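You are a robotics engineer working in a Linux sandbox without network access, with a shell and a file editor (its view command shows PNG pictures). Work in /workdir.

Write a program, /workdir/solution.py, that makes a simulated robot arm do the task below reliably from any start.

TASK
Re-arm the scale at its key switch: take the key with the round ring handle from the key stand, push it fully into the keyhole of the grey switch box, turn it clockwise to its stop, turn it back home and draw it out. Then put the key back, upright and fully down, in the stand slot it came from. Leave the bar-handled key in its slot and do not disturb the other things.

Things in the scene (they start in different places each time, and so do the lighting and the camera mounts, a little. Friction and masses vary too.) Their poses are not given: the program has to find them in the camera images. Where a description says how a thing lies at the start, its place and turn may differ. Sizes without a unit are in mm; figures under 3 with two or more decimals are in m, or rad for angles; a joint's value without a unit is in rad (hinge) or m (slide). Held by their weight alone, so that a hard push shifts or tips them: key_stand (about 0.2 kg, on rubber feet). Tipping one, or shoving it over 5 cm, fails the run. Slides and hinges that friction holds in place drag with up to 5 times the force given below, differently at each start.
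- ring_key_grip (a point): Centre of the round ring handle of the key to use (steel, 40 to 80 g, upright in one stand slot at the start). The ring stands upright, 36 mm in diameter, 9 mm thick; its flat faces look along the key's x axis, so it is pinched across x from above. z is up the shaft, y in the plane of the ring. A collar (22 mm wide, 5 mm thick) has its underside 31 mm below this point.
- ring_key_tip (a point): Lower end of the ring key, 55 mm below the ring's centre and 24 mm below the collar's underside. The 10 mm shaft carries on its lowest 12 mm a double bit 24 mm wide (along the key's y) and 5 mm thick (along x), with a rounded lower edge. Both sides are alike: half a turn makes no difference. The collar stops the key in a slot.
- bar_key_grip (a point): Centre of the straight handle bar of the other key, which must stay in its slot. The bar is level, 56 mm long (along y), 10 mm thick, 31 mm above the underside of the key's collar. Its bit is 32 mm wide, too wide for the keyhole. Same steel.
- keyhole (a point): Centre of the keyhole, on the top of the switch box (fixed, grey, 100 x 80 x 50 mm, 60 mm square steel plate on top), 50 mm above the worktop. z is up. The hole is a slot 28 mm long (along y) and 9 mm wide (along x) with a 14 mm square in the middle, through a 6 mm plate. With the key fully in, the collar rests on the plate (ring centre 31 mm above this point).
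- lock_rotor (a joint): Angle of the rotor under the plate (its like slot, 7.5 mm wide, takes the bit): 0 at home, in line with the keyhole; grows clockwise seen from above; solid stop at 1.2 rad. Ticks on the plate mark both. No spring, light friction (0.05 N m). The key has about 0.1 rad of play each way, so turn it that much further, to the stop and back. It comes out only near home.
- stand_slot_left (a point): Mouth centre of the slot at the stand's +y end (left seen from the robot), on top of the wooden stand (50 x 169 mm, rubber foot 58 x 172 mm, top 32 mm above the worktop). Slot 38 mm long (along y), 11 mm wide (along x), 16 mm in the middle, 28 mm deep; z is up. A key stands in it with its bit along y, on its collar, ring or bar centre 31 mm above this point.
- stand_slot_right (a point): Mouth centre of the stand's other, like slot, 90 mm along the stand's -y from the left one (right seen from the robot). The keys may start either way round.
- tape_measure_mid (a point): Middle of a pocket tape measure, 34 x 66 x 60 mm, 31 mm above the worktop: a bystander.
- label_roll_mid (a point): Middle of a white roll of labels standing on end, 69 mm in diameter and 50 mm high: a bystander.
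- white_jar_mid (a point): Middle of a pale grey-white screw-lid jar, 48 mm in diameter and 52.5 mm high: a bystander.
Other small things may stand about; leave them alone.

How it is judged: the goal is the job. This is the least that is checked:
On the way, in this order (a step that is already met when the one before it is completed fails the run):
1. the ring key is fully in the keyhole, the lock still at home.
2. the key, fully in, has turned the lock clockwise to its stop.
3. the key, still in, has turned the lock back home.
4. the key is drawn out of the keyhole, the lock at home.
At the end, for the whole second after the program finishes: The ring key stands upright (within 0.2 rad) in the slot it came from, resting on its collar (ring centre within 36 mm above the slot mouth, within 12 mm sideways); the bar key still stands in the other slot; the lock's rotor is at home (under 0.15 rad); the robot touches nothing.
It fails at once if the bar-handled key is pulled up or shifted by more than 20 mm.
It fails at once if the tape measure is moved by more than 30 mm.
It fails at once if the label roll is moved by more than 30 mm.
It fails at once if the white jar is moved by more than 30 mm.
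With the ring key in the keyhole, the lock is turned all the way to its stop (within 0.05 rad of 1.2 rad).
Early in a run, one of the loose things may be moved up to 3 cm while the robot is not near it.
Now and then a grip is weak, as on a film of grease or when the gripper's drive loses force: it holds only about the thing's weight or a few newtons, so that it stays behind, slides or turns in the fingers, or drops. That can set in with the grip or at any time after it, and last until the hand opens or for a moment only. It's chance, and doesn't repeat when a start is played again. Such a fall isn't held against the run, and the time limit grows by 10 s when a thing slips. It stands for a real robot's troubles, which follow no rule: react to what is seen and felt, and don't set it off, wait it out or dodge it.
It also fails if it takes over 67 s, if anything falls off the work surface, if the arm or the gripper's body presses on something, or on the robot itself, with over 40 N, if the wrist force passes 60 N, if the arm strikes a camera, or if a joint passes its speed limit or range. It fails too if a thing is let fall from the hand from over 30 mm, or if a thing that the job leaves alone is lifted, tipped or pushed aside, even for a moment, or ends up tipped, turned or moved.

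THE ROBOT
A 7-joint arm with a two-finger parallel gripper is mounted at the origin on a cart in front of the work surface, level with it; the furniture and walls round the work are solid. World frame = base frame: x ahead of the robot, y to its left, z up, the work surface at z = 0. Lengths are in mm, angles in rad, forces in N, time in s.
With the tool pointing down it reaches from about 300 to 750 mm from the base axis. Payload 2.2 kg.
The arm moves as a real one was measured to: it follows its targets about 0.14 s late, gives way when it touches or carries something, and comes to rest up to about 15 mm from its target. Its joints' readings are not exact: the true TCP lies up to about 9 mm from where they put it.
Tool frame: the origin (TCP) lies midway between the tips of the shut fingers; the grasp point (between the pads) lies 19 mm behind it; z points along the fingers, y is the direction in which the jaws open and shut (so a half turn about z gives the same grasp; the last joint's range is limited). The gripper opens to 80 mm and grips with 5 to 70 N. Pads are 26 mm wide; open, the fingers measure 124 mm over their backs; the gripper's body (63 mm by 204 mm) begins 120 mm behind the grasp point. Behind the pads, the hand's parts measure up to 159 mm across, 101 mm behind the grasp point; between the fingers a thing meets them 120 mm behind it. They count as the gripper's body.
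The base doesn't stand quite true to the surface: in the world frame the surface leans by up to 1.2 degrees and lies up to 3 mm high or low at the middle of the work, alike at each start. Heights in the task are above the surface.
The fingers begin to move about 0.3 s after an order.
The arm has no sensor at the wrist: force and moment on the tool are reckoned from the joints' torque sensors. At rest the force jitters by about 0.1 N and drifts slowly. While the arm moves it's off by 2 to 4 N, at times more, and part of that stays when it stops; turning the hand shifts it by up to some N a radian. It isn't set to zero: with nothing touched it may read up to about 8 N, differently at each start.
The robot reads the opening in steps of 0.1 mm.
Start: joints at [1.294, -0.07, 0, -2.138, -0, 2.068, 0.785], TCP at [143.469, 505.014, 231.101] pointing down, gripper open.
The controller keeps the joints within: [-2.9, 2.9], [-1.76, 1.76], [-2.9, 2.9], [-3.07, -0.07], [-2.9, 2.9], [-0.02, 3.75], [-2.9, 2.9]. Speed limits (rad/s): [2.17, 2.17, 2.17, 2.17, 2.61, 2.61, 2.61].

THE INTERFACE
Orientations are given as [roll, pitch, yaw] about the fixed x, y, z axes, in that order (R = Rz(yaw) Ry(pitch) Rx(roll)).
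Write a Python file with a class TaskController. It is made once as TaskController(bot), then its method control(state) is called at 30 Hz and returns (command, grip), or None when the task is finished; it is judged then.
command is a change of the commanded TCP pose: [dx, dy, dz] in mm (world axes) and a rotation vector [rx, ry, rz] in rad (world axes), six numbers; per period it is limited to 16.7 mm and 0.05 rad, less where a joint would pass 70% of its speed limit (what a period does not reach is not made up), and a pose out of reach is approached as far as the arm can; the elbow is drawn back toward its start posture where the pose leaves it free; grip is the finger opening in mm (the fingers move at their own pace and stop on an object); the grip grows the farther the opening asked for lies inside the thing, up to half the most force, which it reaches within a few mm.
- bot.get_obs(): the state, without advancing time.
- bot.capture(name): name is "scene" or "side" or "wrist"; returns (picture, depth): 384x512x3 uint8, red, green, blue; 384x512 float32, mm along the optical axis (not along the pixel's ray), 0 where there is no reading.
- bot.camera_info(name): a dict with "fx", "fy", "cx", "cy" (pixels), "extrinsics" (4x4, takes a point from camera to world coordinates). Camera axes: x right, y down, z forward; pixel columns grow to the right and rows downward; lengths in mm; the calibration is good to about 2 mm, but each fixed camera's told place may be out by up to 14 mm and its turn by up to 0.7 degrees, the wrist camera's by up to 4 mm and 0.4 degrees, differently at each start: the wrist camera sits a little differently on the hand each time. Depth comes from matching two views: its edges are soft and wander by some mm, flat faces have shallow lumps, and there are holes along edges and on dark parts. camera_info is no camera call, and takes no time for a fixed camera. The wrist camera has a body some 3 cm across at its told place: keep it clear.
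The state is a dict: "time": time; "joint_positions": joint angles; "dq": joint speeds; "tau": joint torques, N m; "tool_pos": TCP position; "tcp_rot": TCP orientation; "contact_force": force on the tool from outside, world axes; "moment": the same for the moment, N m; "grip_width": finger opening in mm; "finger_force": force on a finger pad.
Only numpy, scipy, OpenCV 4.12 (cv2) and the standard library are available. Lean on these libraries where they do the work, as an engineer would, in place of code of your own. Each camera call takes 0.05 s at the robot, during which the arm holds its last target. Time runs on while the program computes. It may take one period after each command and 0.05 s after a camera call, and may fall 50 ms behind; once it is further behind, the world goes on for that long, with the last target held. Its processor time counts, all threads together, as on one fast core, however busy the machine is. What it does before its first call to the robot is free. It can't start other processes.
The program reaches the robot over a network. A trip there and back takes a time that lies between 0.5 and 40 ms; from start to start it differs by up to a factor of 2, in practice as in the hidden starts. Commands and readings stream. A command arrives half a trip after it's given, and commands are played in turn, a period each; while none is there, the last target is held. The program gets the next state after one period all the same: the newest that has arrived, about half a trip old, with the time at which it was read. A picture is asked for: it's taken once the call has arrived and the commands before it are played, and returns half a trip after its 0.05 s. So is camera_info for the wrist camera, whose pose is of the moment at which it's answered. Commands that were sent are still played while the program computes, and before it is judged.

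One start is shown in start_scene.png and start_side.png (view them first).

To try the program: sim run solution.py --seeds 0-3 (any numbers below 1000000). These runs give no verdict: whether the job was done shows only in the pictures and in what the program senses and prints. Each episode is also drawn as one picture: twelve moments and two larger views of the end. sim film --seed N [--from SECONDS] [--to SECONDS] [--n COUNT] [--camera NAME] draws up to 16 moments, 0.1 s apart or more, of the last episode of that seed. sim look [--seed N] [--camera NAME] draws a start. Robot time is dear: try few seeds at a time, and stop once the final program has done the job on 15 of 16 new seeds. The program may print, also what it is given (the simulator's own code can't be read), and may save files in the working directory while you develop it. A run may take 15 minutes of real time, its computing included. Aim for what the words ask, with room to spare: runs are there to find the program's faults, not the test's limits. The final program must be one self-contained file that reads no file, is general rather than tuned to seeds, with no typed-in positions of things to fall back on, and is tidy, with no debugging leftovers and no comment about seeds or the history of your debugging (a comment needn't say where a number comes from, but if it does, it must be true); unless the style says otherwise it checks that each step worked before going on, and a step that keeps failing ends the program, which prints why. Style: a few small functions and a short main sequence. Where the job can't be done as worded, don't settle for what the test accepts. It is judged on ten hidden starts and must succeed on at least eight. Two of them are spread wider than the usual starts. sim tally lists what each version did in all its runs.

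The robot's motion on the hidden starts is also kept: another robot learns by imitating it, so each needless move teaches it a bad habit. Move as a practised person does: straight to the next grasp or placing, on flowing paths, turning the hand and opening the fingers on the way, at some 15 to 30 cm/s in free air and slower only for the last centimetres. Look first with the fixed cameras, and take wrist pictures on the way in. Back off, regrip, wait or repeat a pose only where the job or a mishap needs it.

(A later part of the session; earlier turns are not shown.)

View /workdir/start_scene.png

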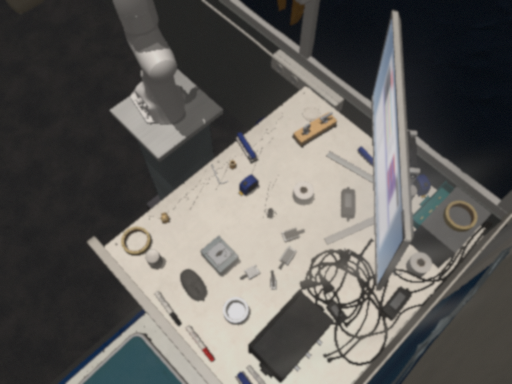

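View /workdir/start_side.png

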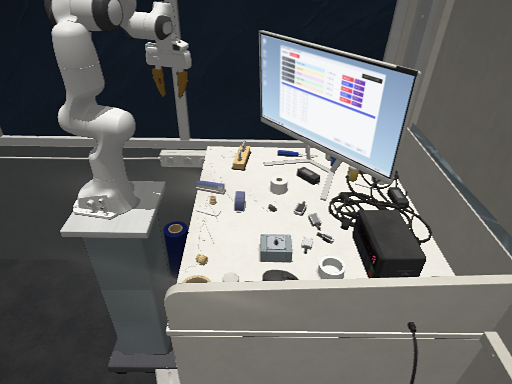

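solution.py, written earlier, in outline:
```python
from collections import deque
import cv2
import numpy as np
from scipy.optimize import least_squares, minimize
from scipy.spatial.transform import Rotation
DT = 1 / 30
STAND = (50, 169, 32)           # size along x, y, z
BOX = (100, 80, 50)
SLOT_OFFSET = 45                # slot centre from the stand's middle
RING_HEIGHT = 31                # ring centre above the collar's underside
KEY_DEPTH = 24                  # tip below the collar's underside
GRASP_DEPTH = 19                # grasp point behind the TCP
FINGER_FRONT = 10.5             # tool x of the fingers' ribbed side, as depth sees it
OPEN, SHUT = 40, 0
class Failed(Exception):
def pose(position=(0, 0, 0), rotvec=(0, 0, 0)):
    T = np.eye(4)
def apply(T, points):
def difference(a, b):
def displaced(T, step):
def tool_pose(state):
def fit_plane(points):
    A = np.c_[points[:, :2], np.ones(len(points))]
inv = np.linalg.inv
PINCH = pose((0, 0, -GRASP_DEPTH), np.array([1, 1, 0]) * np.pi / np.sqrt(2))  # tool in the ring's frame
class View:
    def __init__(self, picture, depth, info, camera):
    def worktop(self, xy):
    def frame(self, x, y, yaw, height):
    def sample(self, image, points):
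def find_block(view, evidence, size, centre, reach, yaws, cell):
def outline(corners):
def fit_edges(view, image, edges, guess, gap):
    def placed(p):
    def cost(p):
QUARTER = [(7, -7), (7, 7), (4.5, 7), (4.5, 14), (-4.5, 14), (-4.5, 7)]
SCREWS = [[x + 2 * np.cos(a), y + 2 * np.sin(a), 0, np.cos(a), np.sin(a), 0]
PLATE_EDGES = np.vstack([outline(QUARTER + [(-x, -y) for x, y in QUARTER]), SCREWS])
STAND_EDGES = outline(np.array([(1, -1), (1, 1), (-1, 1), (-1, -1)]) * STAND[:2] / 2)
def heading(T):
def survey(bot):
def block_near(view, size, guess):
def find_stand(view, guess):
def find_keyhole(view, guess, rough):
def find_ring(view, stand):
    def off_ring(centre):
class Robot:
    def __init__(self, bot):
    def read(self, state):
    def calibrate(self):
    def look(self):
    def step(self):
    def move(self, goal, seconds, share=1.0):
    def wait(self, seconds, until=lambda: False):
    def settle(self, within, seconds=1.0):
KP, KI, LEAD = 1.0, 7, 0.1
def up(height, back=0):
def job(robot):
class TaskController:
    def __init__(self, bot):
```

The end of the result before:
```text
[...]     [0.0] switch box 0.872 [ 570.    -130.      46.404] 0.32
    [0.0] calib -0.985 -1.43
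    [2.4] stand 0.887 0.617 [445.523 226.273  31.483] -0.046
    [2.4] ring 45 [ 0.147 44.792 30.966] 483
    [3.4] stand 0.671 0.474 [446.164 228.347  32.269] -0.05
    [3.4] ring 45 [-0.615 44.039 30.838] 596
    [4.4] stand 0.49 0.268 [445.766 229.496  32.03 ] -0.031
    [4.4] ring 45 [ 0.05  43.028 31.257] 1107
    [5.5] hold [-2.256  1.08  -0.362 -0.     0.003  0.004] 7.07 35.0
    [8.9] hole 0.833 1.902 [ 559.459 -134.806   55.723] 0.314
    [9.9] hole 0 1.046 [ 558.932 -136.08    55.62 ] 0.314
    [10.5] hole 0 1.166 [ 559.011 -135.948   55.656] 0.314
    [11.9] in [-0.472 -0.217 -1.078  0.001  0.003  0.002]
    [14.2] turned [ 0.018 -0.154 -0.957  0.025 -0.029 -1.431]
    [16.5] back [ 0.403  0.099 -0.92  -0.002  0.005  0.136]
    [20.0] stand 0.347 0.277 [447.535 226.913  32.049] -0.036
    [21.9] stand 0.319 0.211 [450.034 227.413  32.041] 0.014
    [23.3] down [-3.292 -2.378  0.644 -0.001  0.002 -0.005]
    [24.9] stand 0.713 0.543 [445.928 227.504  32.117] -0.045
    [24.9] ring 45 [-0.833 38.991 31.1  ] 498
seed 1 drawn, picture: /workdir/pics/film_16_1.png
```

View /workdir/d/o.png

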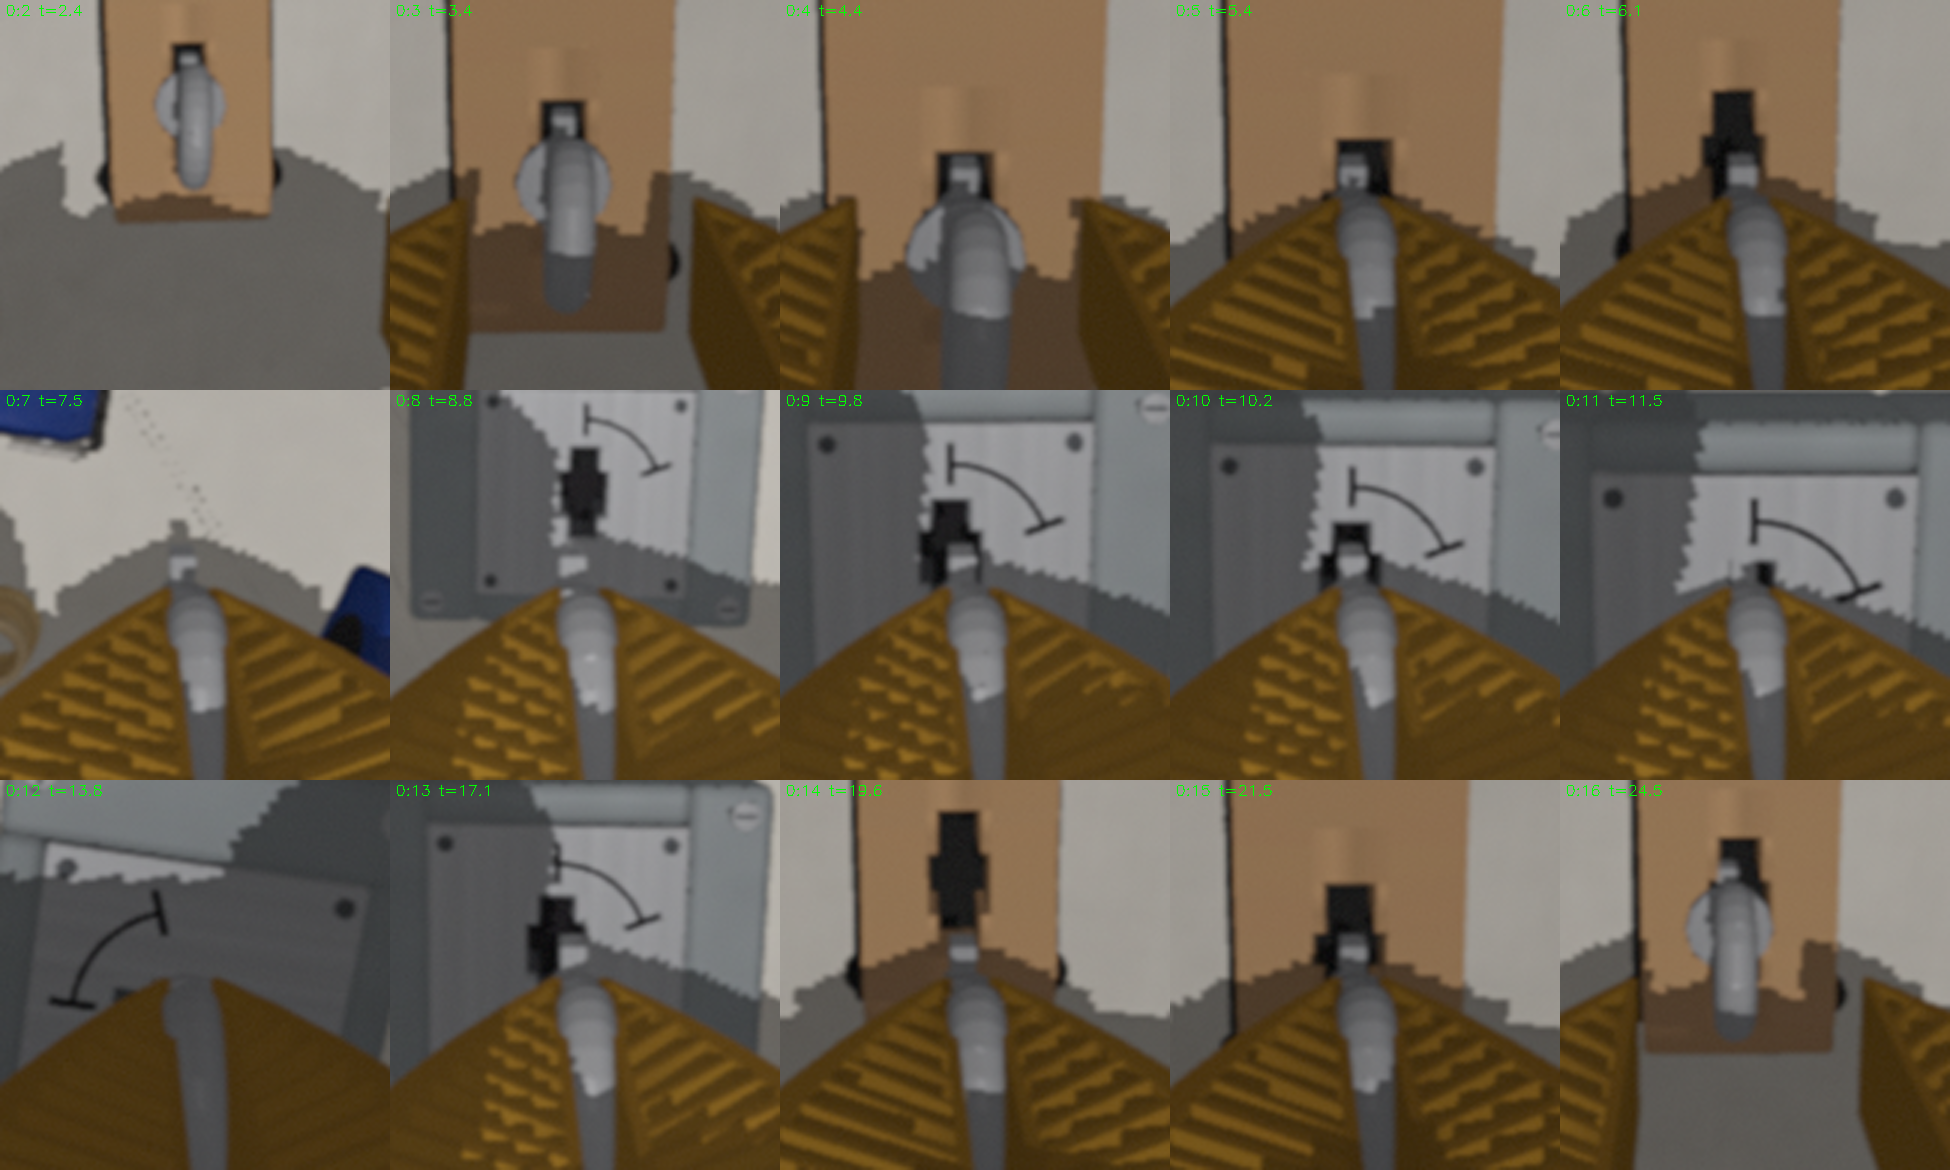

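```bash
cd /workdir; cat > lg.py <<'E'
import pickle,sys,numpy as np
from solution import *
np.set_printoptions(precision=1,suppress=True,linewidth=220,floatmode='fixed')
log,pics=pickle.load(open(f'd/run{sys.argv[1]}.pkl','rb'))
a,b,n=float(sys.argv[2]),float(sys.argv[3]),int(sys.argv[4])
f=lambda v,p=1:' '.join(f'{x:.{p}f}' for x in v)
for st,w,c,g in [l for l in log if a<=l[0]['time']<=b][::n]:
    T=tool_pose(st);e=difference(T,w);k=difference(c,T)
    print(f"{st['time']:.2f} p {f(T[:3,3])} y{heading(T):.3f} |e {f(e[:3])}, {f(e[3:]*1e3,0)} |c {f(k[:3],0)} {k[5]:.2f} |F {f(st['contact_force'])} Mz {st['moment'][2]:.2f} t7 {st['tau'][6]:.2f} w {st['grip_width']:.1f} {st['finger_force']:.0f}")
E
python3 lg.py 1 0 25 4
```

View /workdir/pics/film_16_1.png

```text
0.03 p 144.1 505.0 231.0 y1.293 |e -0.0 0.0 0.0, 0 0 -0 |c 0 -0 -0 0.00 |F -0.3 -2.4 -0.5 Mz -0.08 t7 -0.10 w 80.5 0
0.54 p 144.1 505.0 231.0 y1.293 |e -1.2 1.2 0.3, 0 0 -1 |c 3 -3 -1 0.00 |F -0.5 -2.3 -0.5 Mz -0.08 t7 -0.14 w 80.5 0
0.68 p 144.9 504.7 230.9 y1.291 |e -5.6 6.2 1.6, -0 0 -7 |c 13 -14 -4 0.02 |F 0.1 -1.5 -0.3 Mz -0.11 t7 -0.43 w 80.5 0
0.81 p 149.4 500.8 228.2 y1.293 |e -11.9 13.6 1.9, -5 3 -15 |c 28 -31 -4 0.04 |F -2.0 -0.4 0.0 Mz 0.03 t7 -0.44 w 77.8 0
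0.94 p 163.3 490.5 221.6 y1.310 |e -15.4 21.1 0.0, -9 8 -14 |c 36 -48 1 0.04 |F -2.0 2.1 -0.6 Mz 0.12 t7 -0.27 w 70.6 0
1.07 p 187.6 470.6 216.2 y1.327 |e -14.6 25.6 1.2, -5 6 -18 |c 34 -59 1 0.05 |F -0.1 1.1 -1.0 Mz 0.01 t7 -0.39 w 70.0 0
1.21 p 214.2 440.9 213.7 y1.346 |e -16.9 25.8 6.7, -0 1 -25 |c 36 -61 -9 0.07 |F -0.0 -1.0 0.5 Mz -0.05 t7 -0.45 w 70.0 0
1.34 p 239.7 407.3 208.7 y1.377 |e -24.2 26.1 10.6, 5 0 -24 |c 49 -63 -19 0.07 |F -0.4 -1.7 0.1 Mz -0.09 t7 -0.50 w 70.0 0
1.48 p 271.5 371.3 197.0 y1.410 |e -27.1 26.0 8.5, 6 0 -22 |c 55 -62 -16 0.06 |F 0.6 -0.3 1.3 Mz -0.09 t7 -0.46 w 70.0 0
1.61 p 308.4 333.0 183.9 y1.439 |e -25.0 23.6 4.9, 3 2 -24 |c 50 -54 -8 0.07 |F 0.9 0.3 -1.4 Mz -0.06 t7 -0.42 w 70.0 0
1.74 p 342.3 296.5 177.5 y1.469 |e -23.8 21.0 7.5, 6 3 -24 |c 47 -47 -12 0.07 |F 0.5 -2.0 -0.9 Mz -0.05 t7 -0.42 w 70.0 0
1.88 p 371.4 265.6 174.0 y1.500 |e -23.7 20.0 12.0, 13 -2 -19 |c 47 -43 -23 0.06 |F 1.5 -0.4 0.8 Mz -0.10 t7 -0.46 w 70.0 0
2.01 p 396.2 237.5 164.0 y1.527 |e -22.4 16.2 8.5, 14 -5 -13 |c 46 -34 -18 0.04 |F 1.1 -0.1 -0.3 Mz -0.06 t7 -0.41 w 70.0 0
2.14 p 418.5 211.4 151.7 y1.548 |e -17.4 8.0 0.9, -5 -2 -8 |c 38 -15 -3 0.03 |F -0.3 -0.7 -2.1 Mz 0.03 t7 -0.22 w 70.0 0
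2.27 p 439.4 195.4 147.0 y1.562 |e -7.4 3.3 -0.8, -19 -2 -3 |c 20 -4 3 0.02 |F 1.0 -0.7 -0.5 Mz -0.02 t7 -0.40 w 70.0 0
2.41 p 451.8 190.3 147.1 y1.569 |e -0.2 3.4 0.7, -8 -1 -1 |c 4 -3 1 0.01 |F 1.5 2.3 -0.9 Mz 0.00 t7 -0.28 w 70.0 0
2.63 p 455.8 183.5 147.3 y1.571 |e 2.9 -4.3 2.6, -4 -0 1 |c -4 15 -5 0.00 |F 1.2 -0.0 -1.1 Mz -0.05 t7 -0.16 w 70.0 0
2.77 p 453.7 189.5 147.2 y1.579 |e 1.6 -9.8 9.6, 0 1 16 |c -3 27 -21 -0.03 |F 0.8 -0.9 -0.0 Mz -0.07 t7 0.29 w 70.0 0
2.90 p 450.7 204.2 142.2 y1.577 |e 0.2 -15.6 17.2, 12 -2 24 |c 0 38 -38 -0.06 |F -0.4 -0.5 0.1 Mz 0.04 t7 0.49 w 69.3 0
3.03 p 446.9 223.4 126.1 y1.552 |e -1.7 -20.0 15.7, 9 -4 12 |c 6 46 -36 -0.04 |F 2.6 -0.5 -0.3 Mz -0.21 t7 0.18 w 58.4 0
3.17 p 442.9 246.5 104.9 y1.536 |e -4.2 -15.6 6.0, -4 4 6 |c 13 38 -16 -0.03 |F 0.1 -1.1 -1.1 Mz -0.09 t7 0.22 w 45.1 0
3.30 p 445.7 269.4 90.4 y1.531 |e -0.7 -1.5 -3.0, -9 6 6 |c 8 9 5 -0.03 |F -0.2 -0.2 -1.2 Mz -0.02 t7 0.32 w 40.3 0
3.43 p 450.0 278.6 85.9 y1.528 |e 3.7 6.6 -6.9, -8 1 4 |c -4 -6 12 -0.02 |F 1.6 1.2 -0.6 Mz -0.06 t7 0.30 w 40.0 0
3.66 p 455.6 273.2 90.5 y1.513 |e 9.1 1.2 0.9, -1 -5 -12 |c -15 1 -2 0.01 |F 1.0 -0.6 -1.0 Mz -0.04 t7 -0.16 w 40.0 0
3.79 p 452.0 272.7 89.2 y1.514 |e 5.3 0.6 9.9, -3 -1 -9 |c -10 2 -20 0.01 |F 1.3 0.5 -0.9 Mz -0.03 t7 -0.34 w 40.0 0
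3.92 p 445.1 274.9 81.8 y1.521 |e -1.9 2.6 17.3, 1 3 -1 |c 4 -4 -36 0.00 |F 2.3 0.2 2.2 Mz -0.23 t7 -0.67 w 40.0 0
4.06 p 444.9 273.9 66.1 y1.523 |e -2.4 1.5 14.9, 7 -4 2 |c 7 -3 -32 -0.00 |F 0.4 -0.3 -0.5 Mz -0.08 t7 -0.51 w 40.0 0
4.19 p 446.9 267.4 45.7 y1.519 |e -0.5 -5.1 1.2, -4 0 -2 |c 4 11 -4 0.01 |F 1.6 -2.2 -1.4 Mz -0.16 t7 -0.54 w 40.0 0
4.33 p 446.5 266.7 34.1 y1.518 |e -1.0 -5.9 -9.6, -11 7 -3 |c 6 15 18 0.01 |F -0.6 -0.2 -1.9 Mz 0.05 t7 -0.28 w 40.0 0
4.56 p 451.8 278.0 42.4 y1.524 |e 4.3 5.4 -1.3, 6 -6 3 |c -5 -8 3 -0.00 |F 1.2 0.7 -1.2 Mz -0.07 t7 -0.43 w 40.0 0
4.69 p 453.0 276.2 43.8 y1.519 |e 5.5 3.7 0.1, 7 -6 -1 |c -10 -6 1 0.01 |F 0.4 0.0 0.0 Mz -0.03 t7 -0.39 w 40.0 0
4.83 p 450.5 272.0 41.8 y1.515 |e 3.0 -0.5 -1.9, 2 3 -6 |c -7 1 6 0.02 |F 1.9 -0.0 0.8 Mz -0.13 t7 -0.55 w 40.0 0
4.96 p 448.5 273.5 41.3 y1.518 |e 1.1 1.0 -2.5, 2 6 -2 |c -4 -2 9 0.02 |F 1.8 -1.9 -0.6 Mz -0.20 t7 -0.49 w 34.5 0
5.09 p 446.9 276.3 41.3 y1.524 |e -0.6 3.8 -2.4, 3 6 4 |c -1 -9 11 0.00 |F 1.0 -0.1 0.2 Mz -0.11 t7 -0.21 w 21.8 0
5.22 p 448.3 275.1 42.4 y1.528 |e 0.8 2.6 -1.3, 1 3 7 |c -4 -9 10 -0.01 |F 1.9 1.6 -0.6 Mz -0.09 t7 0.01 w 8.6 6
5.36 p 450.0 271.6 43.4 y1.525 |e 2.5 -0.9 -0.3, 0 1 4 |c -9 -2 9 -0.01 |F 1.1 -0.6 -0.6 Mz -0.07 t7 0.18 w 7.1 35
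5.49 p 448.0 271.3 43.4 y1.525 |e 0.5 -1.2 -0.3, 1 3 4 |c -6 -0 9 -0.01 |F 0.9 -0.9 -0.7 Mz -0.07 t7 0.37 w 7.1 35
5.72 p 444.5 275.0 43.4 y1.524 |e -2.9 2.5 -2.1, -1 3 3 |c 3 -9 14 -0.01 |F -0.1 -0.2 -0.7 Mz -0.05 t7 0.27 w 7.1 35
5.86 p 446.5 272.8 44.4 y1.520 |e -0.7 0.2 -10.3, -0 1 -1 |c -0 -6 32 -0.01 |F -0.1 -1.4 -1.9 Mz -0.04 t7 0.23 w 7.1 35
5.99 p 449.5 270.0 51.4 y1.517 |e 2.6 -2.9 -20.9, 1 -3 -4 |c -8 2 55 0.00 |F -0.9 -0.5 -2.2 Mz 0.05 t7 0.24 w 7.1 35
6.12 p 445.6 271.4 71.1 y1.524 |e -0.7 -1.8 -23.2, -0 5 3 |c -2 1 60 -0.01 |F 0.6 -0.2 -3.1 Mz -0.05 t7 0.37 w 7.1 35
6.35 p 445.2 277.8 121.9 y1.524 |e -0.7 4.4 7.1, 9 -8 3 |c -1 -12 -1 -0.01 |F -0.3 -1.1 -0.4 Mz -0.02 t7 0.33 w 7.1 35
6.48 p 446.1 275.2 132.4 y1.519 |e 0.0 3.3 3.8, 12 -12 -3 |c -2 -13 2 -0.00 |F 3.7 -0.2 -1.3 Mz -0.25 t7 -0.04 w 7.1 35
6.62 p 442.1 267.3 128.5 y1.516 |e -5.5 0.8 -5.1, -6 7 -11 |c 11 -7 20 0.02 |F 0.9 -0.5 -1.7 Mz -0.12 t7 -0.18 w 7.1 35
6.75 p 445.2 264.9 132.0 y1.517 |e -5.8 9.3 -2.2, -9 8 -20 |c 14 -23 17 0.05 |F 0.4 -0.3 -1.8 Mz -0.07 t7 -0.61 w 7.1 35
6.88 p 453.8 259.0 137.8 y1.538 |e -2.4 20.4 3.3, -3 -2 -14 |c 7 -47 5 0.04 |F 0.9 1.7 -1.5 Mz -0.09 t7 -0.48 w 7.1 35
7.02 p 462.6 237.2 138.9 y1.559 |e -0.7 21.9 3.9, -3 -2 -14 |c 1 -52 2 0.04 |F 1.9 -0.4 -1.4 Mz -0.16 t7 -0.55 w 7.1 35
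7.15 p 468.3 205.3 135.1 y1.574 |e -4.0 19.0 -0.6, -8 7 -24 |c 6 -45 10 0.06 |F 2.0 0.6 -2.4 Mz -0.14 t7 -0.54 w 7.1 35
7.28 p 475.5 175.7 133.9 y1.603 |e -7.1 23.3 -2.5, -5 4 -25 |c 11 -52 15 0.07 |F -0.2 0.4 -1.7 Mz 0.01 t7 -0.40 w 7.1 35
7.42 p 485.1 145.3 137.9 y1.640 |e -8.9 30.3 0.6, -1 -4 -22 |c 14 -66 9 0.06 |F -1.0 1.4 -2.1 Mz 0.06 t7 -0.34 w 7.1 35
7.55 p 496.5 105.4 141.2 y1.673 |e -9.6 29.9 3.0, 0 -10 -23 |c 15 -66 3 0.06 |F 1.7 0.5 -0.5 Mz -0.12 t7 -0.54 w 7.1 35
7.78 p 508.7 33.8 141.7 y1.719 |e -9.6 -1.8 2.6, 3 -8 -13 |c 15 -1 1 0.03 |F 2.2 -1.9 -1.0 Mz -0.13 t7 -0.29 w 7.1 35
7.91 p 512.5 25.2 142.6 y1.726 |e -17.7 28.3 2.6, 2 -8 -41 |c 31 -52 -1 0.08 |F -0.2 1.1 -1.9 Mz -0.08 t7 -0.66 w 7.1 35
8.04 p 523.3 11.2 143.4 y1.778 |e -17.9 50.2 2.6, 3 -4 -20 |c 34 -100 -3 0.05 |F 0.2 4.4 -0.1 Mz -0.06 t7 -0.62 w 7.1 35
8.18 p 540.7 -41.1 143.1 y1.815 |e -10.1 29.5 1.6, 2 -2 -12 |c 22 -65 -3 0.03 |F 3.0 2.0 -0.0 Mz -0.18 t7 -0.52 w 7.1 35
8.31 p 551.8 -99.7 140.8 y1.822 |e -7.0 -2.9 -1.3, -7 1 -28 |c 17 2 3 0.06 |F 2.9 -3.6 -2.3 Mz -0.21 t7 -0.41 w 7.1 35
8.44 p 556.9 -115.6 138.3 y1.845 |e -8.1 1.3 -4.2, -7 7 -23 |c 21 -4 11 0.06 |F 1.4 -0.3 -3.1 Mz -0.15 t7 -0.52 w 7.1 35
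8.57 p 565.7 -110.8 141.5 y1.884 |e -3.6 20.1 -1.4, 3 3 3 |c 13 -42 7 0.01 |F 2.1 2.8 -2.7 Mz -0.14 t7 -0.51 w 7.1 35
8.71 p 572.6 -128.6 146.4 y1.892 |e 0.9 10.3 3.4, 0 -5 5 |c 3 -25 -4 -0.01 |F 3.1 3.1 -0.0 Mz -0.20 t7 -0.60 w 7.1 35
8.84 p 571.1 -153.8 145.0 y1.879 |e -1.7 -11.6 1.9, -4 -1 -11 |c 7 20 -3 0.03 |F 2.5 -1.7 0.7 Mz -0.23 t7 -0.60 w 7.1 35
9.07 p 572.4 -141.2 138.4 y1.904 |e -0.3 1.4 -4.3, 4 9 14 |c 6 -5 10 -0.03 |F 3.2 0.6 -1.2 Mz -0.25 t7 -0.02 w 7.1 35
9.20 p 575.4 -135.0 139.5 y1.910 |e 4.2 6.6 1.1, 7 6 20 |c -5 -17 1 -0.05 |F 2.9 2.7 0.4 Mz -0.20 t7 0.17 w 7.1 35
9.33 p 574.9 -144.3 139.6 y1.889 |e 6.9 -4.8 10.2, 9 1 1 |c -12 5 -18 -0.02 |F 2.4 1.8 0.1 Mz -0.18 t7 0.18 w 7.1 35
9.47 p 571.2 -148.6 131.1 y1.879 |e 7.2 -11.8 13.2, 10 -3 -8 |c -14 21 -25 0.00 |F 4.0 -1.4 -0.6 Mz -0.33 t7 0.13 w 7.1 35
9.60 p 563.7 -137.0 113.4 y1.886 |e 3.2 -2.6 5.5, 7 2 1 |c -8 4 -9 -0.01 |F 2.6 1.6 -1.4 Mz -0.22 t7 0.20 w 7.1 35
9.73 p 557.7 -126.9 100.7 y1.891 |e -0.8 6.2 -1.7, 3 7 7 |c 2 -16 7 -0.02 |F 1.1 3.2 -0.8 Mz -0.13 t7 0.15 w 7.1 35
9.87 p 558.0 -130.2 99.3 y1.885 |e -0.1 2.7 -2.0, 1 0 1 |c 1 -11 9 -0.02 |F 1.4 1.6 -2.0 Mz -0.09 t7 0.13 w 7.1 35
10.10 p 557.3 -139.0 99.7 y1.872 |e -0.7 -5.6 0.0, -2 -4 -12 |c 3 8 6 0.02 |F 2.7 -0.2 -0.5 Mz -0.27 t7 -0.21 w 7.1 35
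10.23 p 558.7 -132.5 99.4 y1.884 |e 1.0 1.7 2.1, 0 -4 -1 |c -0 -5 3 0.00 |F 1.8 0.8 -2.1 Mz -0.14 t7 -0.04 w 7.1 35
10.37 p 559.6 -128.2 99.1 y1.892 |e 1.9 6.0 1.9, 2 -4 7 |c -4 -16 1 -0.02 |F 2.6 1.9 -0.7 Mz -0.19 t7 0.01 w 7.1 35
10.50 p 558.1 -134.4 99.0 y1.885 |e 0.4 -0.2 1.8, -1 -3 0 |c -0 -0 0 -0.00 |F 3.6 3.5 -0.5 Mz -0.31 t7 -0.24 w 7.1 35
10.73 p 556.7 -139.3 98.6 y1.878 |e -1.0 -5.0 2.5, -1 -2 -6 |c 1 4 -2 0.00 |F 3.3 -0.0 -1.2 Mz -0.29 t7 -0.16 w 7.1 35
10.87 p 558.1 -132.5 97.9 y1.889 |e 0.2 1.8 5.9, 2 -1 5 |c -1 -9 -8 -0.02 |F 3.6 2.4 -0.1 Mz -0.29 t7 0.08 w 7.1 35
11.00 p 557.3 -131.6 94.7 y1.889 |e -0.7 2.9 9.6, 2 3 5 |c 1 -11 -15 -0.02 |F 3.1 2.3 -1.2 Mz -0.26 t7 0.07 w 7.1 35
11.13 p 556.8 -136.8 87.5 y1.882 |e -1.3 -2.2 10.2, 0 3 -3 |c 2 -1 -16 -0.00 |F -0.3 5.1 8.7 Mz -0.16 t7 0.00 w 7.1 35
11.27 p 557.4 -134.3 78.9 y1.886 |e -0.9 0.5 8.5, 0 2 2 |c 1 -7 -13 -0.01 |F 2.2 1.1 -1.4 Mz -0.16 t7 0.16 w 7.1 35
11.40 p 557.7 -134.3 69.4 y1.887 |e -0.7 0.5 3.1, -1 4 3 |c 0 -7 -2 -0.01 |F 2.4 1.4 -0.1 Mz -0.18 t7 0.09 w 7.1 35
11.53 p 557.9 -135.2 66.3 y1.886 |e -0.5 -0.4 1.0, -0 3 1 |c 0 -5 2 -0.01 |F 2.7 1.5 1.9 Mz -0.28 t7 0.02 w 7.1 35
11.67 p 557.9 -135.0 66.2 y1.885 |e -0.5 -0.2 0.9, 1 3 1 |c 0 -5 2 -0.01 |F 2.1 1.5 3.3 Mz -0.25 t7 0.07 w 7.1 35
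11.80 p 557.9 -135.0 66.2 y1.886 |e -0.5 -0.2 0.9, 1 3 1 |c 0 -5 2 -0.01 |F 1.7 1.5 3.2 Mz -0.23 t7 0.12 w 7.1 35
12.03 p 557.9 -135.0 66.2 y1.887 |e -0.5 -0.2 0.9, 1 3 3 |c 0 -5 2 -0.01 |F 2.1 0.9 3.3 Mz -0.25 t7 0.08 w 7.1 35
12.16 p 557.9 -135.0 66.1 y1.886 |e -0.5 -0.2 0.9, 1 3 18 |c 0 -5 2 -0.05 |F 2.5 0.8 3.1 Mz -0.26 t7 0.16 w 7.1 35
12.29 p 558.1 -135.0 66.2 y1.867 |e -0.4 -0.1 1.0, 0 3 50 |c -0 -6 2 -0.12 |F 1.4 1.8 4.3 Mz -0.12 t7 0.33 w 7.1 35
12.43 p 558.3 -134.9 66.2 y1.808 |e -0.2 -0.0 1.0, -0 3 88 |c -0 -6 2 -0.19 |F 2.0 2.7 3.0 Mz -0.07 t7 0.36 w 7.1 35
12.56 p 558.7 -134.9 66.4 y1.706 |e 0.1 0.1 1.1, -2 3 126 |c -1 -6 2 -0.27 |F 2.9 1.7 0.5 Mz 0.12 t7 0.54 w 7.3 35
12.69 p 558.7 -134.9 66.4 y1.563 |e -0.1 0.1 1.1, -2 3 157 |c -1 -6 2 -0.32 |F 1.3 1.5 -1.1 Mz 0.19 t7 0.56 w 7.3 35
12.82 p 558.7 -135.1 66.4 y1.387 |e -0.3 0.1 1.2, -4 4 177 |c -0 -6 2 -0.33 |F 2.0 0.9 -1.1 Mz 0.08 t7 0.42 w 7.3 35
12.96 p 558.7 -135.1 66.4 y1.202 |e -0.5 0.1 1.2, -8 6 192 |c -0 -6 2 -0.34 |F 0.3 1.4 -0.8 Mz 0.13 t7 0.46 w 7.3 35
13.09 p 558.6 -135.1 66.4 y1.014 |e -0.7 0.2 1.2, -11 7 192 |c 0 -6 2 -0.34 |F -1.5 1.6 -1.6 Mz 0.22 t7 0.50 w 7.3 35
13.22 p 558.5 -135.1 66.4 y0.824 |e -1.0 0.2 1.2, -8 6 159 |c 1 -6 2 -0.32 |F -2.2 1.4 -1.4 Mz 0.20 t7 0.47 w 7.4 35
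13.36 p 558.4 -135.1 66.4 y0.642 |e -1.2 0.3 1.2, -6 4 97 |c 1 -6 2 -0.19 |F -3.5 -0.5 -0.5 Mz 0.02 t7 0.16 w 7.4 35
13.49 p 558.4 -135.0 66.4 y0.535 |e -1.3 0.4 1.2, -7 4 63 |c 2 -6 2 -0.13 |F -4.9 1.2 0.1 Mz 0.17 t7 0.39 w 7.4 35
13.62 p 558.4 -135.1 66.4 y0.480 |e -1.3 0.4 1.2, -6 3 40 |c 2 -6 2 -0.08 |F -5.2 0.1 -2.5 Mz 0.39 t7 0.74 w 7.6 35
13.76 p 558.4 -135.1 66.4 y0.457 |e -1.3 0.4 1.2, -6 3 22 |c 2 -6 2 -0.05 |F -5.1 1.3 -2.1 Mz 0.63 t7 0.96 w 7.8 36
13.89 p 558.4 -135.1 66.4 y0.455 |e -1.3 0.4 1.2, -6 3 20 |c 2 -6 2 -0.05 |F -4.6 1.1 -2.7 Mz 0.61 t7 0.98 w 7.8 36
14.03 p 558.4 -135.1 66.4 y0.455 |e -1.3 0.4 1.2, -6 3 20 |c 2 -6 2 -0.05 |F -4.5 0.7 -2.7 Mz 0.60 t7 0.99 w 7.8 36
14.16 p 558.4 -135.0 66.4 y0.454 |e -1.3 0.5 1.1, -5 3 19 |c 2 -7 2 -0.05 |F -4.6 0.4 -1.5 Mz 0.59 t7 1.01 w 7.8 36
14.38 p 558.4 -135.0 66.2 y0.453 |e -1.3 0.4 1.0, -3 2 13 |c 2 -7 2 -0.03 |F -6.4 0.5 2.8 Mz 0.59 t7 0.97 w 7.8 36
14.52 p 558.5 -134.9 66.2 y0.453 |e -1.2 0.5 1.0, -1 1 -23 |c 1 -7 2 0.05 |F -7.1 0.1 3.2 Mz 0.60 t7 0.39 w 7.8 36
14.65 p 558.5 -134.8 66.2 y0.479 |e -1.1 0.5 1.0, -2 1 -78 |c 1 -7 2 0.16 |F -6.6 -0.4 4.4 Mz 0.36 t7 -0.06 w 7.6 35
14.78 p 558.8 -134.6 66.1 y0.564 |e -0.7 0.7 0.9, 1 -1 -124 |c 0 -7 2 0.25 |F -5.4 -1.8 3.8 Mz -0.17 t7 -0.60 w 7.1 35
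14.92 p 559.1 -135.6 66.2 y0.701 |e -0.2 -0.3 0.9, 2 -2 -162 |c -0 -5 2 0.30 |F -6.2 1.0 5.3 Mz 0.02 t7 -0.38 w 7.1 35
15.05 p 558.8 -134.4 66.2 y0.873 |e -0.3 0.8 0.9, 5 -1 -196 |c -0 -7 2 0.32 |F -6.3 -0.1 4.7 Mz -0.20 t7 -0.49 w 7.3 35
15.18 p 558.8 -134.5 66.2 y1.056 |e -0.2 0.6 0.9, 5 -2 -235 |c -0 -7 2 0.33 |F -3.0 0.3 4.1 Mz -0.28 t7 -0.59 w 7.3 35
15.32 p 558.7 -134.6 66.2 y1.245 |e 0.0 0.5 0.9, 6 -2 -261 |c -1 -7 2 0.34 |F -0.7 -0.4 3.0 Mz -0.44 t7 -0.75 w 7.3 35
15.45 p 558.8 -134.6 66.2 y1.436 |e 0.2 0.4 1.0, 7 -2 -263 |c -1 -7 2 0.34 |F -1.0 -0.2 4.0 Mz -0.39 t7 -0.70 w 7.3 35
15.58 p 558.8 -134.6 66.2 y1.628 |e 0.3 0.4 1.0, 6 -2 -225 |c -1 -7 2 0.34 |F -1.4 1.2 3.0 Mz -0.32 t7 -0.66 w 7.3 35
15.72 p 558.8 -134.7 66.3 y1.820 |e 0.5 0.3 1.0, 4 -0 -140 |c -2 -6 2 0.26 |F -0.3 2.8 1.6 Mz -0.36 t7 -0.66 w 7.3 35
15.85 p 558.7 -134.7 66.3 y1.979 |e 0.5 0.2 1.1, 3 1 -37 |c -2 -6 2 0.06 |F -0.3 3.5 0.7 Mz -0.26 t7 -0.35 w 7.3 35
15.98 p 558.7 -134.8 66.3 y2.010 |e 0.5 0.2 1.1, 3 2 -24 |c -2 -6 2 0.04 |F -0.5 3.7 0.3 Mz -0.29 t7 -0.57 w 7.3 35
16.12 p 558.8 -134.7 66.3 y2.015 |e 0.5 0.2 1.1, 1 2 -20 |c -2 -6 2 0.03 |F -0.0 2.7 1.0 Mz -0.33 t7 -0.72 w 7.3 35
16.25 p 558.8 -134.7 66.3 y2.020 |e 0.5 0.2 1.1, 1 2 -14 |c -2 -6 2 0.02 |F -0.4 3.0 1.2 Mz -0.28 t7 -0.68 w 7.3 35
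16.38 p 558.8 -134.7 66.3 y2.020 |e 0.5 0.2 1.1, 1 2 -14 |c -2 -6 2 0.02 |F -0.4 3.1 1.1 Mz -0.29 t7 -0.61 w 7.3 35
16.52 p 558.8 -134.7 66.3 y2.020 |e 0.5 0.2 1.0, 1 2 -9 |c -2 -6 2 0.00 |F -0.4 3.1 1.1 Mz -0.29 t7 -0.62 w 7.3 35
16.65 p 558.7 -134.8 66.3 y2.020 |e 0.4 0.1 0.1, -0 4 60 |c -2 -6 4 -0.14 |F -0.5 4.0 1.4 Mz -0.22 t7 0.32 w 7.3 35
16.78 p 558.6 -135.4 66.3 y1.958 |e 0.2 -0.6 -0.9, -1 4 68 |c -1 -5 5 -0.13 |F 2.4 2.5 1.5 Mz -0.18 t7 0.24 w 7.1 35
16.92 p 558.6 -135.1 66.3 y1.883 |e 0.3 -0.3 -1.2, -2 3 -2 |c -1 -5 7 -0.00 |F 1.8 2.8 0.5 Mz -0.18 t7 0.00 w 7.1 35
17.05 p 558.7 -135.2 66.3 y1.879 |e 0.4 -0.4 -5.8, -2 3 -5 |c -2 -5 17 0.00 |F 1.5 3.1 0.1 Mz -0.12 t7 -0.34 w 7.1 35
17.18 p 558.4 -135.4 67.2 y1.879 |e 0.5 -0.9 -17.8, -3 3 -6 |c -2 -4 41 0.00 |F 1.1 4.6 -2.3 Mz -0.11 t7 -0.40 w 7.1 35
17.32 p 557.9 -135.7 77.0 y1.879 |e 0.3 -1.6 -27.4, -4 6 -6 |c -1 -3 59 0.00 |F 3.2 4.2 -5.4 Mz -0.28 t7 -0.57 w 7.1 35
17.45 p 558.4 -136.7 102.2 y1.878 |e 1.2 -3.0 -23.0, -7 8 -7 |c -3 0 50 0.01 |F 2.2 2.5 -2.2 Mz -0.17 t7 -0.60 w 7.1 35
17.68 p 558.5 -139.9 144.9 y1.876 |e 1.8 -7.1 3.1, -16 -8 -8 |c -6 11 -6 0.02 |F 2.0 1.9 1.1 Mz -0.21 t7 -0.68 w 7.1 35
17.81 p 555.5 -136.2 143.7 y1.880 |e -0.1 -6.7 -6.6, -5 0 -1 |c -3 12 12 0.01 |F 1.7 1.3 -0.0 Mz -0.15 t7 -0.52 w 7.1 35
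17.94 p 552.0 -132.0 142.2 y1.884 |e -1.5 -10.3 -9.0, 3 14 9 |c 2 22 20 -0.01 |F 0.9 0.5 -2.0 Mz -0.10 t7 -0.01 w 7.1 35
18.07 p 555.3 -125.2 147.1 y1.888 |e 5.5 -16.8 -3.0, 1 6 25 |c -12 37 11 -0.06 |F 0.5 0.6 -0.7 Mz -0.03 t7 0.51 w 7.1 35
18.21 p 556.0 -108.7 151.7 y1.865 |e 11.6 -19.5 3.2, 1 -0 20 |c -26 44 -2 -0.06 |F 2.1 -1.8 0.2 Mz -0.10 t7 0.29 w 7.1 35
18.34 p 546.8 -83.1 147.9 y1.839 |e 9.4 -19.1 1.5, 3 6 17 |c -24 45 0 -0.05 |F 2.6 1.5 0.7 Mz -0.19 t7 0.18 w 7.1 35
18.48 p 536.6 -55.1 141.2 y1.817 |e 7.5 -21.4 -2.6, 3 6 24 |c -22 48 10 -0.07 |F 1.9 0.5 -2.2 Mz -0.15 t7 0.29 w 7.1 35
18.61 p 527.6 -25.8 139.7 y1.787 |e 8.0 -26.3 -1.2, 2 3 25 |c -24 57 9 -0.07 |F 2.5 1.0 -1.1 Mz -0.19 t7 0.22 w 7.1 35
18.74 p 518.3 8.9 141.8 y1.753 |e 9.0 -28.7 4.0, -1 -0 24 |c -27 62 -1 -0.07 |F 3.6 -1.3 -1.3 Mz -0.30 t7 0.15 w 7.1 35
18.88 p 506.7 49.6 140.0 y1.721 |e 8.1 -26.2 5.5, -3 -3 27 |c -25 56 -6 -0.07 |F 2.6 -0.7 -0.8 Mz -0.21 t7 0.14 w 7.1 35
19.01 p 493.0 89.1 132.8 y1.689 |e 4.8 -24.5 1.5, -5 -0 29 |c -17 50 2 -0.08 |F 0.6 -0.4 -2.3 Mz -0.09 t7 0.26 w 7.1 35
19.14 p 481.7 122.2 128.0 y1.652 |e 3.5 -27.2 -0.3, -5 2 25 |c -13 54 7 -0.07 |F 1.0 -0.2 -1.1 Mz -0.12 t7 0.27 w 7.1 35
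19.27 p 474.0 154.1 128.3 y1.616 |e 4.8 -27.7 2.8, -3 -4 19 |c -13 57 2 -0.06 |F 4.0 -1.7 -2.8 Mz -0.32 t7 0.04 w 7.1 35
19.41 p 463.0 187.6 128.5 y1.588 |e 1.4 -22.0 5.3, -1 -8 16 |c -4 47 -5 -0.05 |F 0.5 -1.2 -1.7 Mz -0.08 t7 0.29 w 7.1 35
19.54 p 452.4 217.4 127.1 y1.566 |e -3.0 -14.5 5.9, 2 -6 14 |c 7 31 -8 -0.05 |F -0.2 0.8 -1.1 Mz -0.04 t7 0.30 w 7.1 35
19.68 p 448.5 238.2 123.2 y1.544 |e -2.3 -10.0 3.3, 8 1 8 |c 7 20 -5 -0.03 |F -0.9 -1.4 0.8 Mz -0.02 t7 0.38 w 7.1 35
19.81 p 448.8 250.4 118.4 y1.530 |e 0.9 -8.2 -0.7, 6 5 2 |c 3 17 3 -0.02 |F 0.9 -1.6 -1.6 Mz -0.08 t7 0.27 w 7.1 35
19.94 p 447.6 260.1 115.8 y1.523 |e 1.1 -3.8 -2.7, 1 5 1 |c 2 9 9 -0.01 |F 2.1 -1.2 -0.1 Mz -0.19 t7 0.14 w 7.1 35
20.18 p 445.6 269.9 118.0 y1.523 |e -0.5 4.4 -0.3, 3 -1 2 |c 6 -8 5 -0.02 |F 0.8 -0.0 -1.4 Mz -0.09 t7 0.25 w 7.1 35
20.31 p 447.7 266.5 118.0 y1.516 |e 1.5 0.2 4.0, 3 -1 -6 |c 1 -1 -5 0.00 |F 1.5 0.3 -3.1 Mz -0.10 t7 -0.05 w 7.1 35
20.44 p 449.5 262.9 117.2 y1.513 |e 2.7 -5.4 13.8, -1 -2 -12 |c -3 12 -25 0.02 |F 2.6 -1.3 -1.0 Mz -0.18 t7 -0.01 w 7.1 35
20.57 p 447.1 267.1 108.8 y1.530 |e -0.3 -3.7 18.7, -4 0 0 |c 1 10 -36 0.00 |F 0.9 -2.3 0.2 Mz -0.12 t7 0.31 w 7.1 35
20.71 p 445.2 275.0 89.6 y1.539 |e -2.8 2.2 10.1, 1 -0 6 |c 8 -3 -20 -0.02 |F -1.0 0.7 0.7 Mz 0.06 t7 0.48 w 7.1 35
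20.84 p 445.0 274.5 70.8 y1.534 |e -3.2 1.0 -4.4, 0 9 0 |c 11 -3 10 -0.01 |F 1.2 -0.2 -3.6 Mz -0.13 t7 0.26 w 7.1 35
20.98 p 448.0 269.3 66.1 y1.527 |e -0.2 -4.3 -9.0, -3 10 -7 |c 6 10 20 0.01 |F 1.9 -1.1 -0.9 Mz -0.17 t7 0.01 w 7.1 35
21.11 p 452.7 272.9 71.8 y1.530 |e 4.4 -0.7 -3.3, 1 -2 -4 |c -5 4 11 0.01 |F 1.3 -1.7 -1.6 Mz -0.10 t7 0.16 w 7.1 35
21.24 p 451.5 279.1 75.5 y1.542 |e 3.3 5.5 0.4, 3 -9 8 |c -5 -10 4 -0.02 |F 1.0 0.7 -0.5 Mz -0.08 t7 0.30 w 7.1 35
21.38 p 450.1 277.9 74.8 y1.543 |e 1.9 4.3 -0.3, -1 -6 9 |c -4 -10 5 -0.03 |F 0.4 0.1 -0.7 Mz -0.06 t7 0.27 w 7.1 35
21.51 p 451.6 271.3 73.6 y1.532 |e 3.4 -2.4 -1.4, -7 -2 -2 |c -9 4 9 -0.01 |F 0.9 0.3 -1.5 Mz -0.05 t7 0.19 w 7.1 35
21.64 p 452.1 270.1 73.5 y1.528 |e 3.9 -3.5 -1.5, -7 -2 -6 |c -12 8 10 0.00 |F 1.9 -0.9 -0.5 Mz -0.12 t7 -0.07 w 7.1 35
21.77 p 448.7 275.8 73.7 y1.532 |e 0.5 2.2 -1.3, -2 1 -2 |c -7 -3 11 -0.00 |F 4.1 0.1 -1.2 Mz -0.33 t7 -0.42 w 7.1 35
21.91 p 447.5 278.1 74.8 y1.533 |e -0.7 4.5 -0.2, -0 -0 -1 |c -4 -10 10 -0.00 |F 0.0 0.5 -0.7 Mz -0.02 t7 -0.28 w 7.1 35
22.14 p 451.1 269.8 75.8 y1.523 |e 2.9 -3.8 1.4, -3 -3 -11 |c -11 7 6 0.02 |F 1.2 -0.9 -1.4 Mz -0.07 t7 -0.46 w 7.1 35
22.27 p 449.5 271.7 75.5 y1.528 |e 1.2 -1.8 4.5, -3 -1 -6 |c -7 3 -0 0.01 |F 2.3 -1.5 0.1 Mz -0.20 t7 -0.47 w 7.1 35
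22.41 p 446.0 274.5 74.2 y1.535 |e -2.5 1.0 9.7, -4 1 1 |c -0 -3 -11 -0.01 |F 1.0 0.1 -0.5 Mz -0.11 t7 -0.19 w 7.1 35
22.54 p 445.8 272.1 70.4 y1.532 |e -2.9 -1.2 13.9, -2 -3 -2 |c 1 2 -19 -0.00 |F 1.0 0.4 0.3 Mz -0.09 t7 -0.25 w 7.1 35
22.68 p 446.7 269.1 61.6 y1.526 |e -2.2 -4.1 12.6, 0 -3 -8 |c -1 7 -16 0.01 |F 0.9 0.1 -0.7 Mz -0.05 t7 -0.25 w 7.1 35
22.81 p 445.6 270.4 50.6 y1.528 |e -3.4 -2.7 6.7, 1 2 -6 |c 2 5 -4 0.01 |F 1.5 -0.3 -0.9 Mz -0.10 t7 -0.23 w 7.1 35
22.94 p 444.7 272.4 44.2 y1.531 |e -4.3 -0.7 2.1, 2 3 -3 |c 3 1 5 -0.00 |F 1.8 1.2 -0.4 Mz -0.10 t7 -0.23 w 7.1 35
23.07 p 445.3 271.4 43.8 y1.530 |e -3.6 -1.7 1.7, 1 2 -4 |c 2 3 6 0.00 |F -0.0 1.9 0.5 Mz 0.06 t7 -0.03 w 7.1 35
23.21 p 445.9 270.3 43.7 y1.528 |e -3.0 -2.8 1.7, 0 2 -6 |c 1 5 6 0.01 |F 1.3 0.8 -0.4 Mz -0.07 t7 -0.31 w 7.1 35
23.34 p 445.7 270.8 43.7 y1.529 |e -3.3 -2.4 1.6, -1 2 -5 |c 2 4 6 0.00 |F 0.8 0.2 -0.4 Mz -0.06 t7 -0.20 w 7.1 35
23.48 p 445.3 271.3 43.6 y1.531 |e -3.7 -1.8 1.6, -1 1 -3 |c 2 3 6 0.00 |F 1.7 0.5 -0.5 Mz -0.13 t7 -0.26 w 7.1 35
23.61 p 445.7 270.7 43.6 y1.530 |e -3.3 -2.4 1.6, -2 1 -4 |c 2 4 6 0.00 |F 1.8 0.7 -0.9 Mz -0.12 t7 -0.34 w 7.1 35
23.74 p 446.0 270.0 43.6 y1.529 |e -2.9 -3.1 1.5, -3 0 -5 |c 1 5 6 0.00 |F 1.8 0.0 -0.4 Mz -0.14 t7 -0.34 w 10.0 0
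23.88 p 446.1 270.4 43.7 y1.530 |e -2.9 -2.7 1.6, -3 -0 -4 |c 1 5 6 0.00 |F 1.9 -0.5 -0.4 Mz -0.16 t7 -0.40 w 21.9 0
24.01 p 445.9 270.6 43.6 y1.531 |e -3.1 -2.5 1.0, -4 -0 -3 |c 1 4 8 0.00 |F 2.0 0.3 -0.8 Mz -0.17 t7 -0.38 w 35.2 0
24.14 p 446.2 270.5 43.8 y1.530 |e -2.6 -2.7 -4.4, -3 -1 -4 |c 0 4 19 0.00 |F 0.9 -0.2 -0.9 Mz -0.09 t7 -0.38 w 39.7 0
24.27 p 448.2 271.7 46.4 y1.527 |e -0.4 -1.7 -14.2, -1 -4 -7 |c -4 2 39 0.01 |F 0.7 0.1 -0.8 Mz -0.04 t7 -0.46 w 40.0 0
24.41 p 448.7 272.3 58.0 y1.527 |e 0.5 -1.4 -19.5, -3 -2 -7 |c -6 2 49 0.01 |F 0.8 0.1 -2.9 Mz -0.06 t7 -0.45 w 40.0 0
24.54 p 448.9 273.0 80.2 y1.527 |e 1.1 -0.9 -14.3, -4 -2 -7 |c -7 1 37 0.01 |F 1.7 -1.1 -1.9 Mz -0.15 t7 -0.50 w 40.0 0
24.68 p 448.5 273.3 102.5 y1.527 |e 1.0 -0.8 -4.4, -1 -9 -7 |c -7 1 17 0.01 |F 0.1 0.6 1.2 Mz 0.02 t7 -0.34 w 40.0 0
24.81 p 446.5 272.4 114.2 y1.527 |e -0.8 -1.7 1.8, -1 -10 -7 |c -3 2 4 0.01 |F 0.9 -0.9 0.6 Mz -0.10 t7 -0.50 w 40.0 0
24.94 p 445.8 271.9 115.5 y1.527 |e -1.6 -2.3 2.5, -2 -8 -7 |c -2 3 3 0.01 |F 1.9 -0.9 -0.7 Mz -0.19 t7 -0.62 w 40.0 0
```

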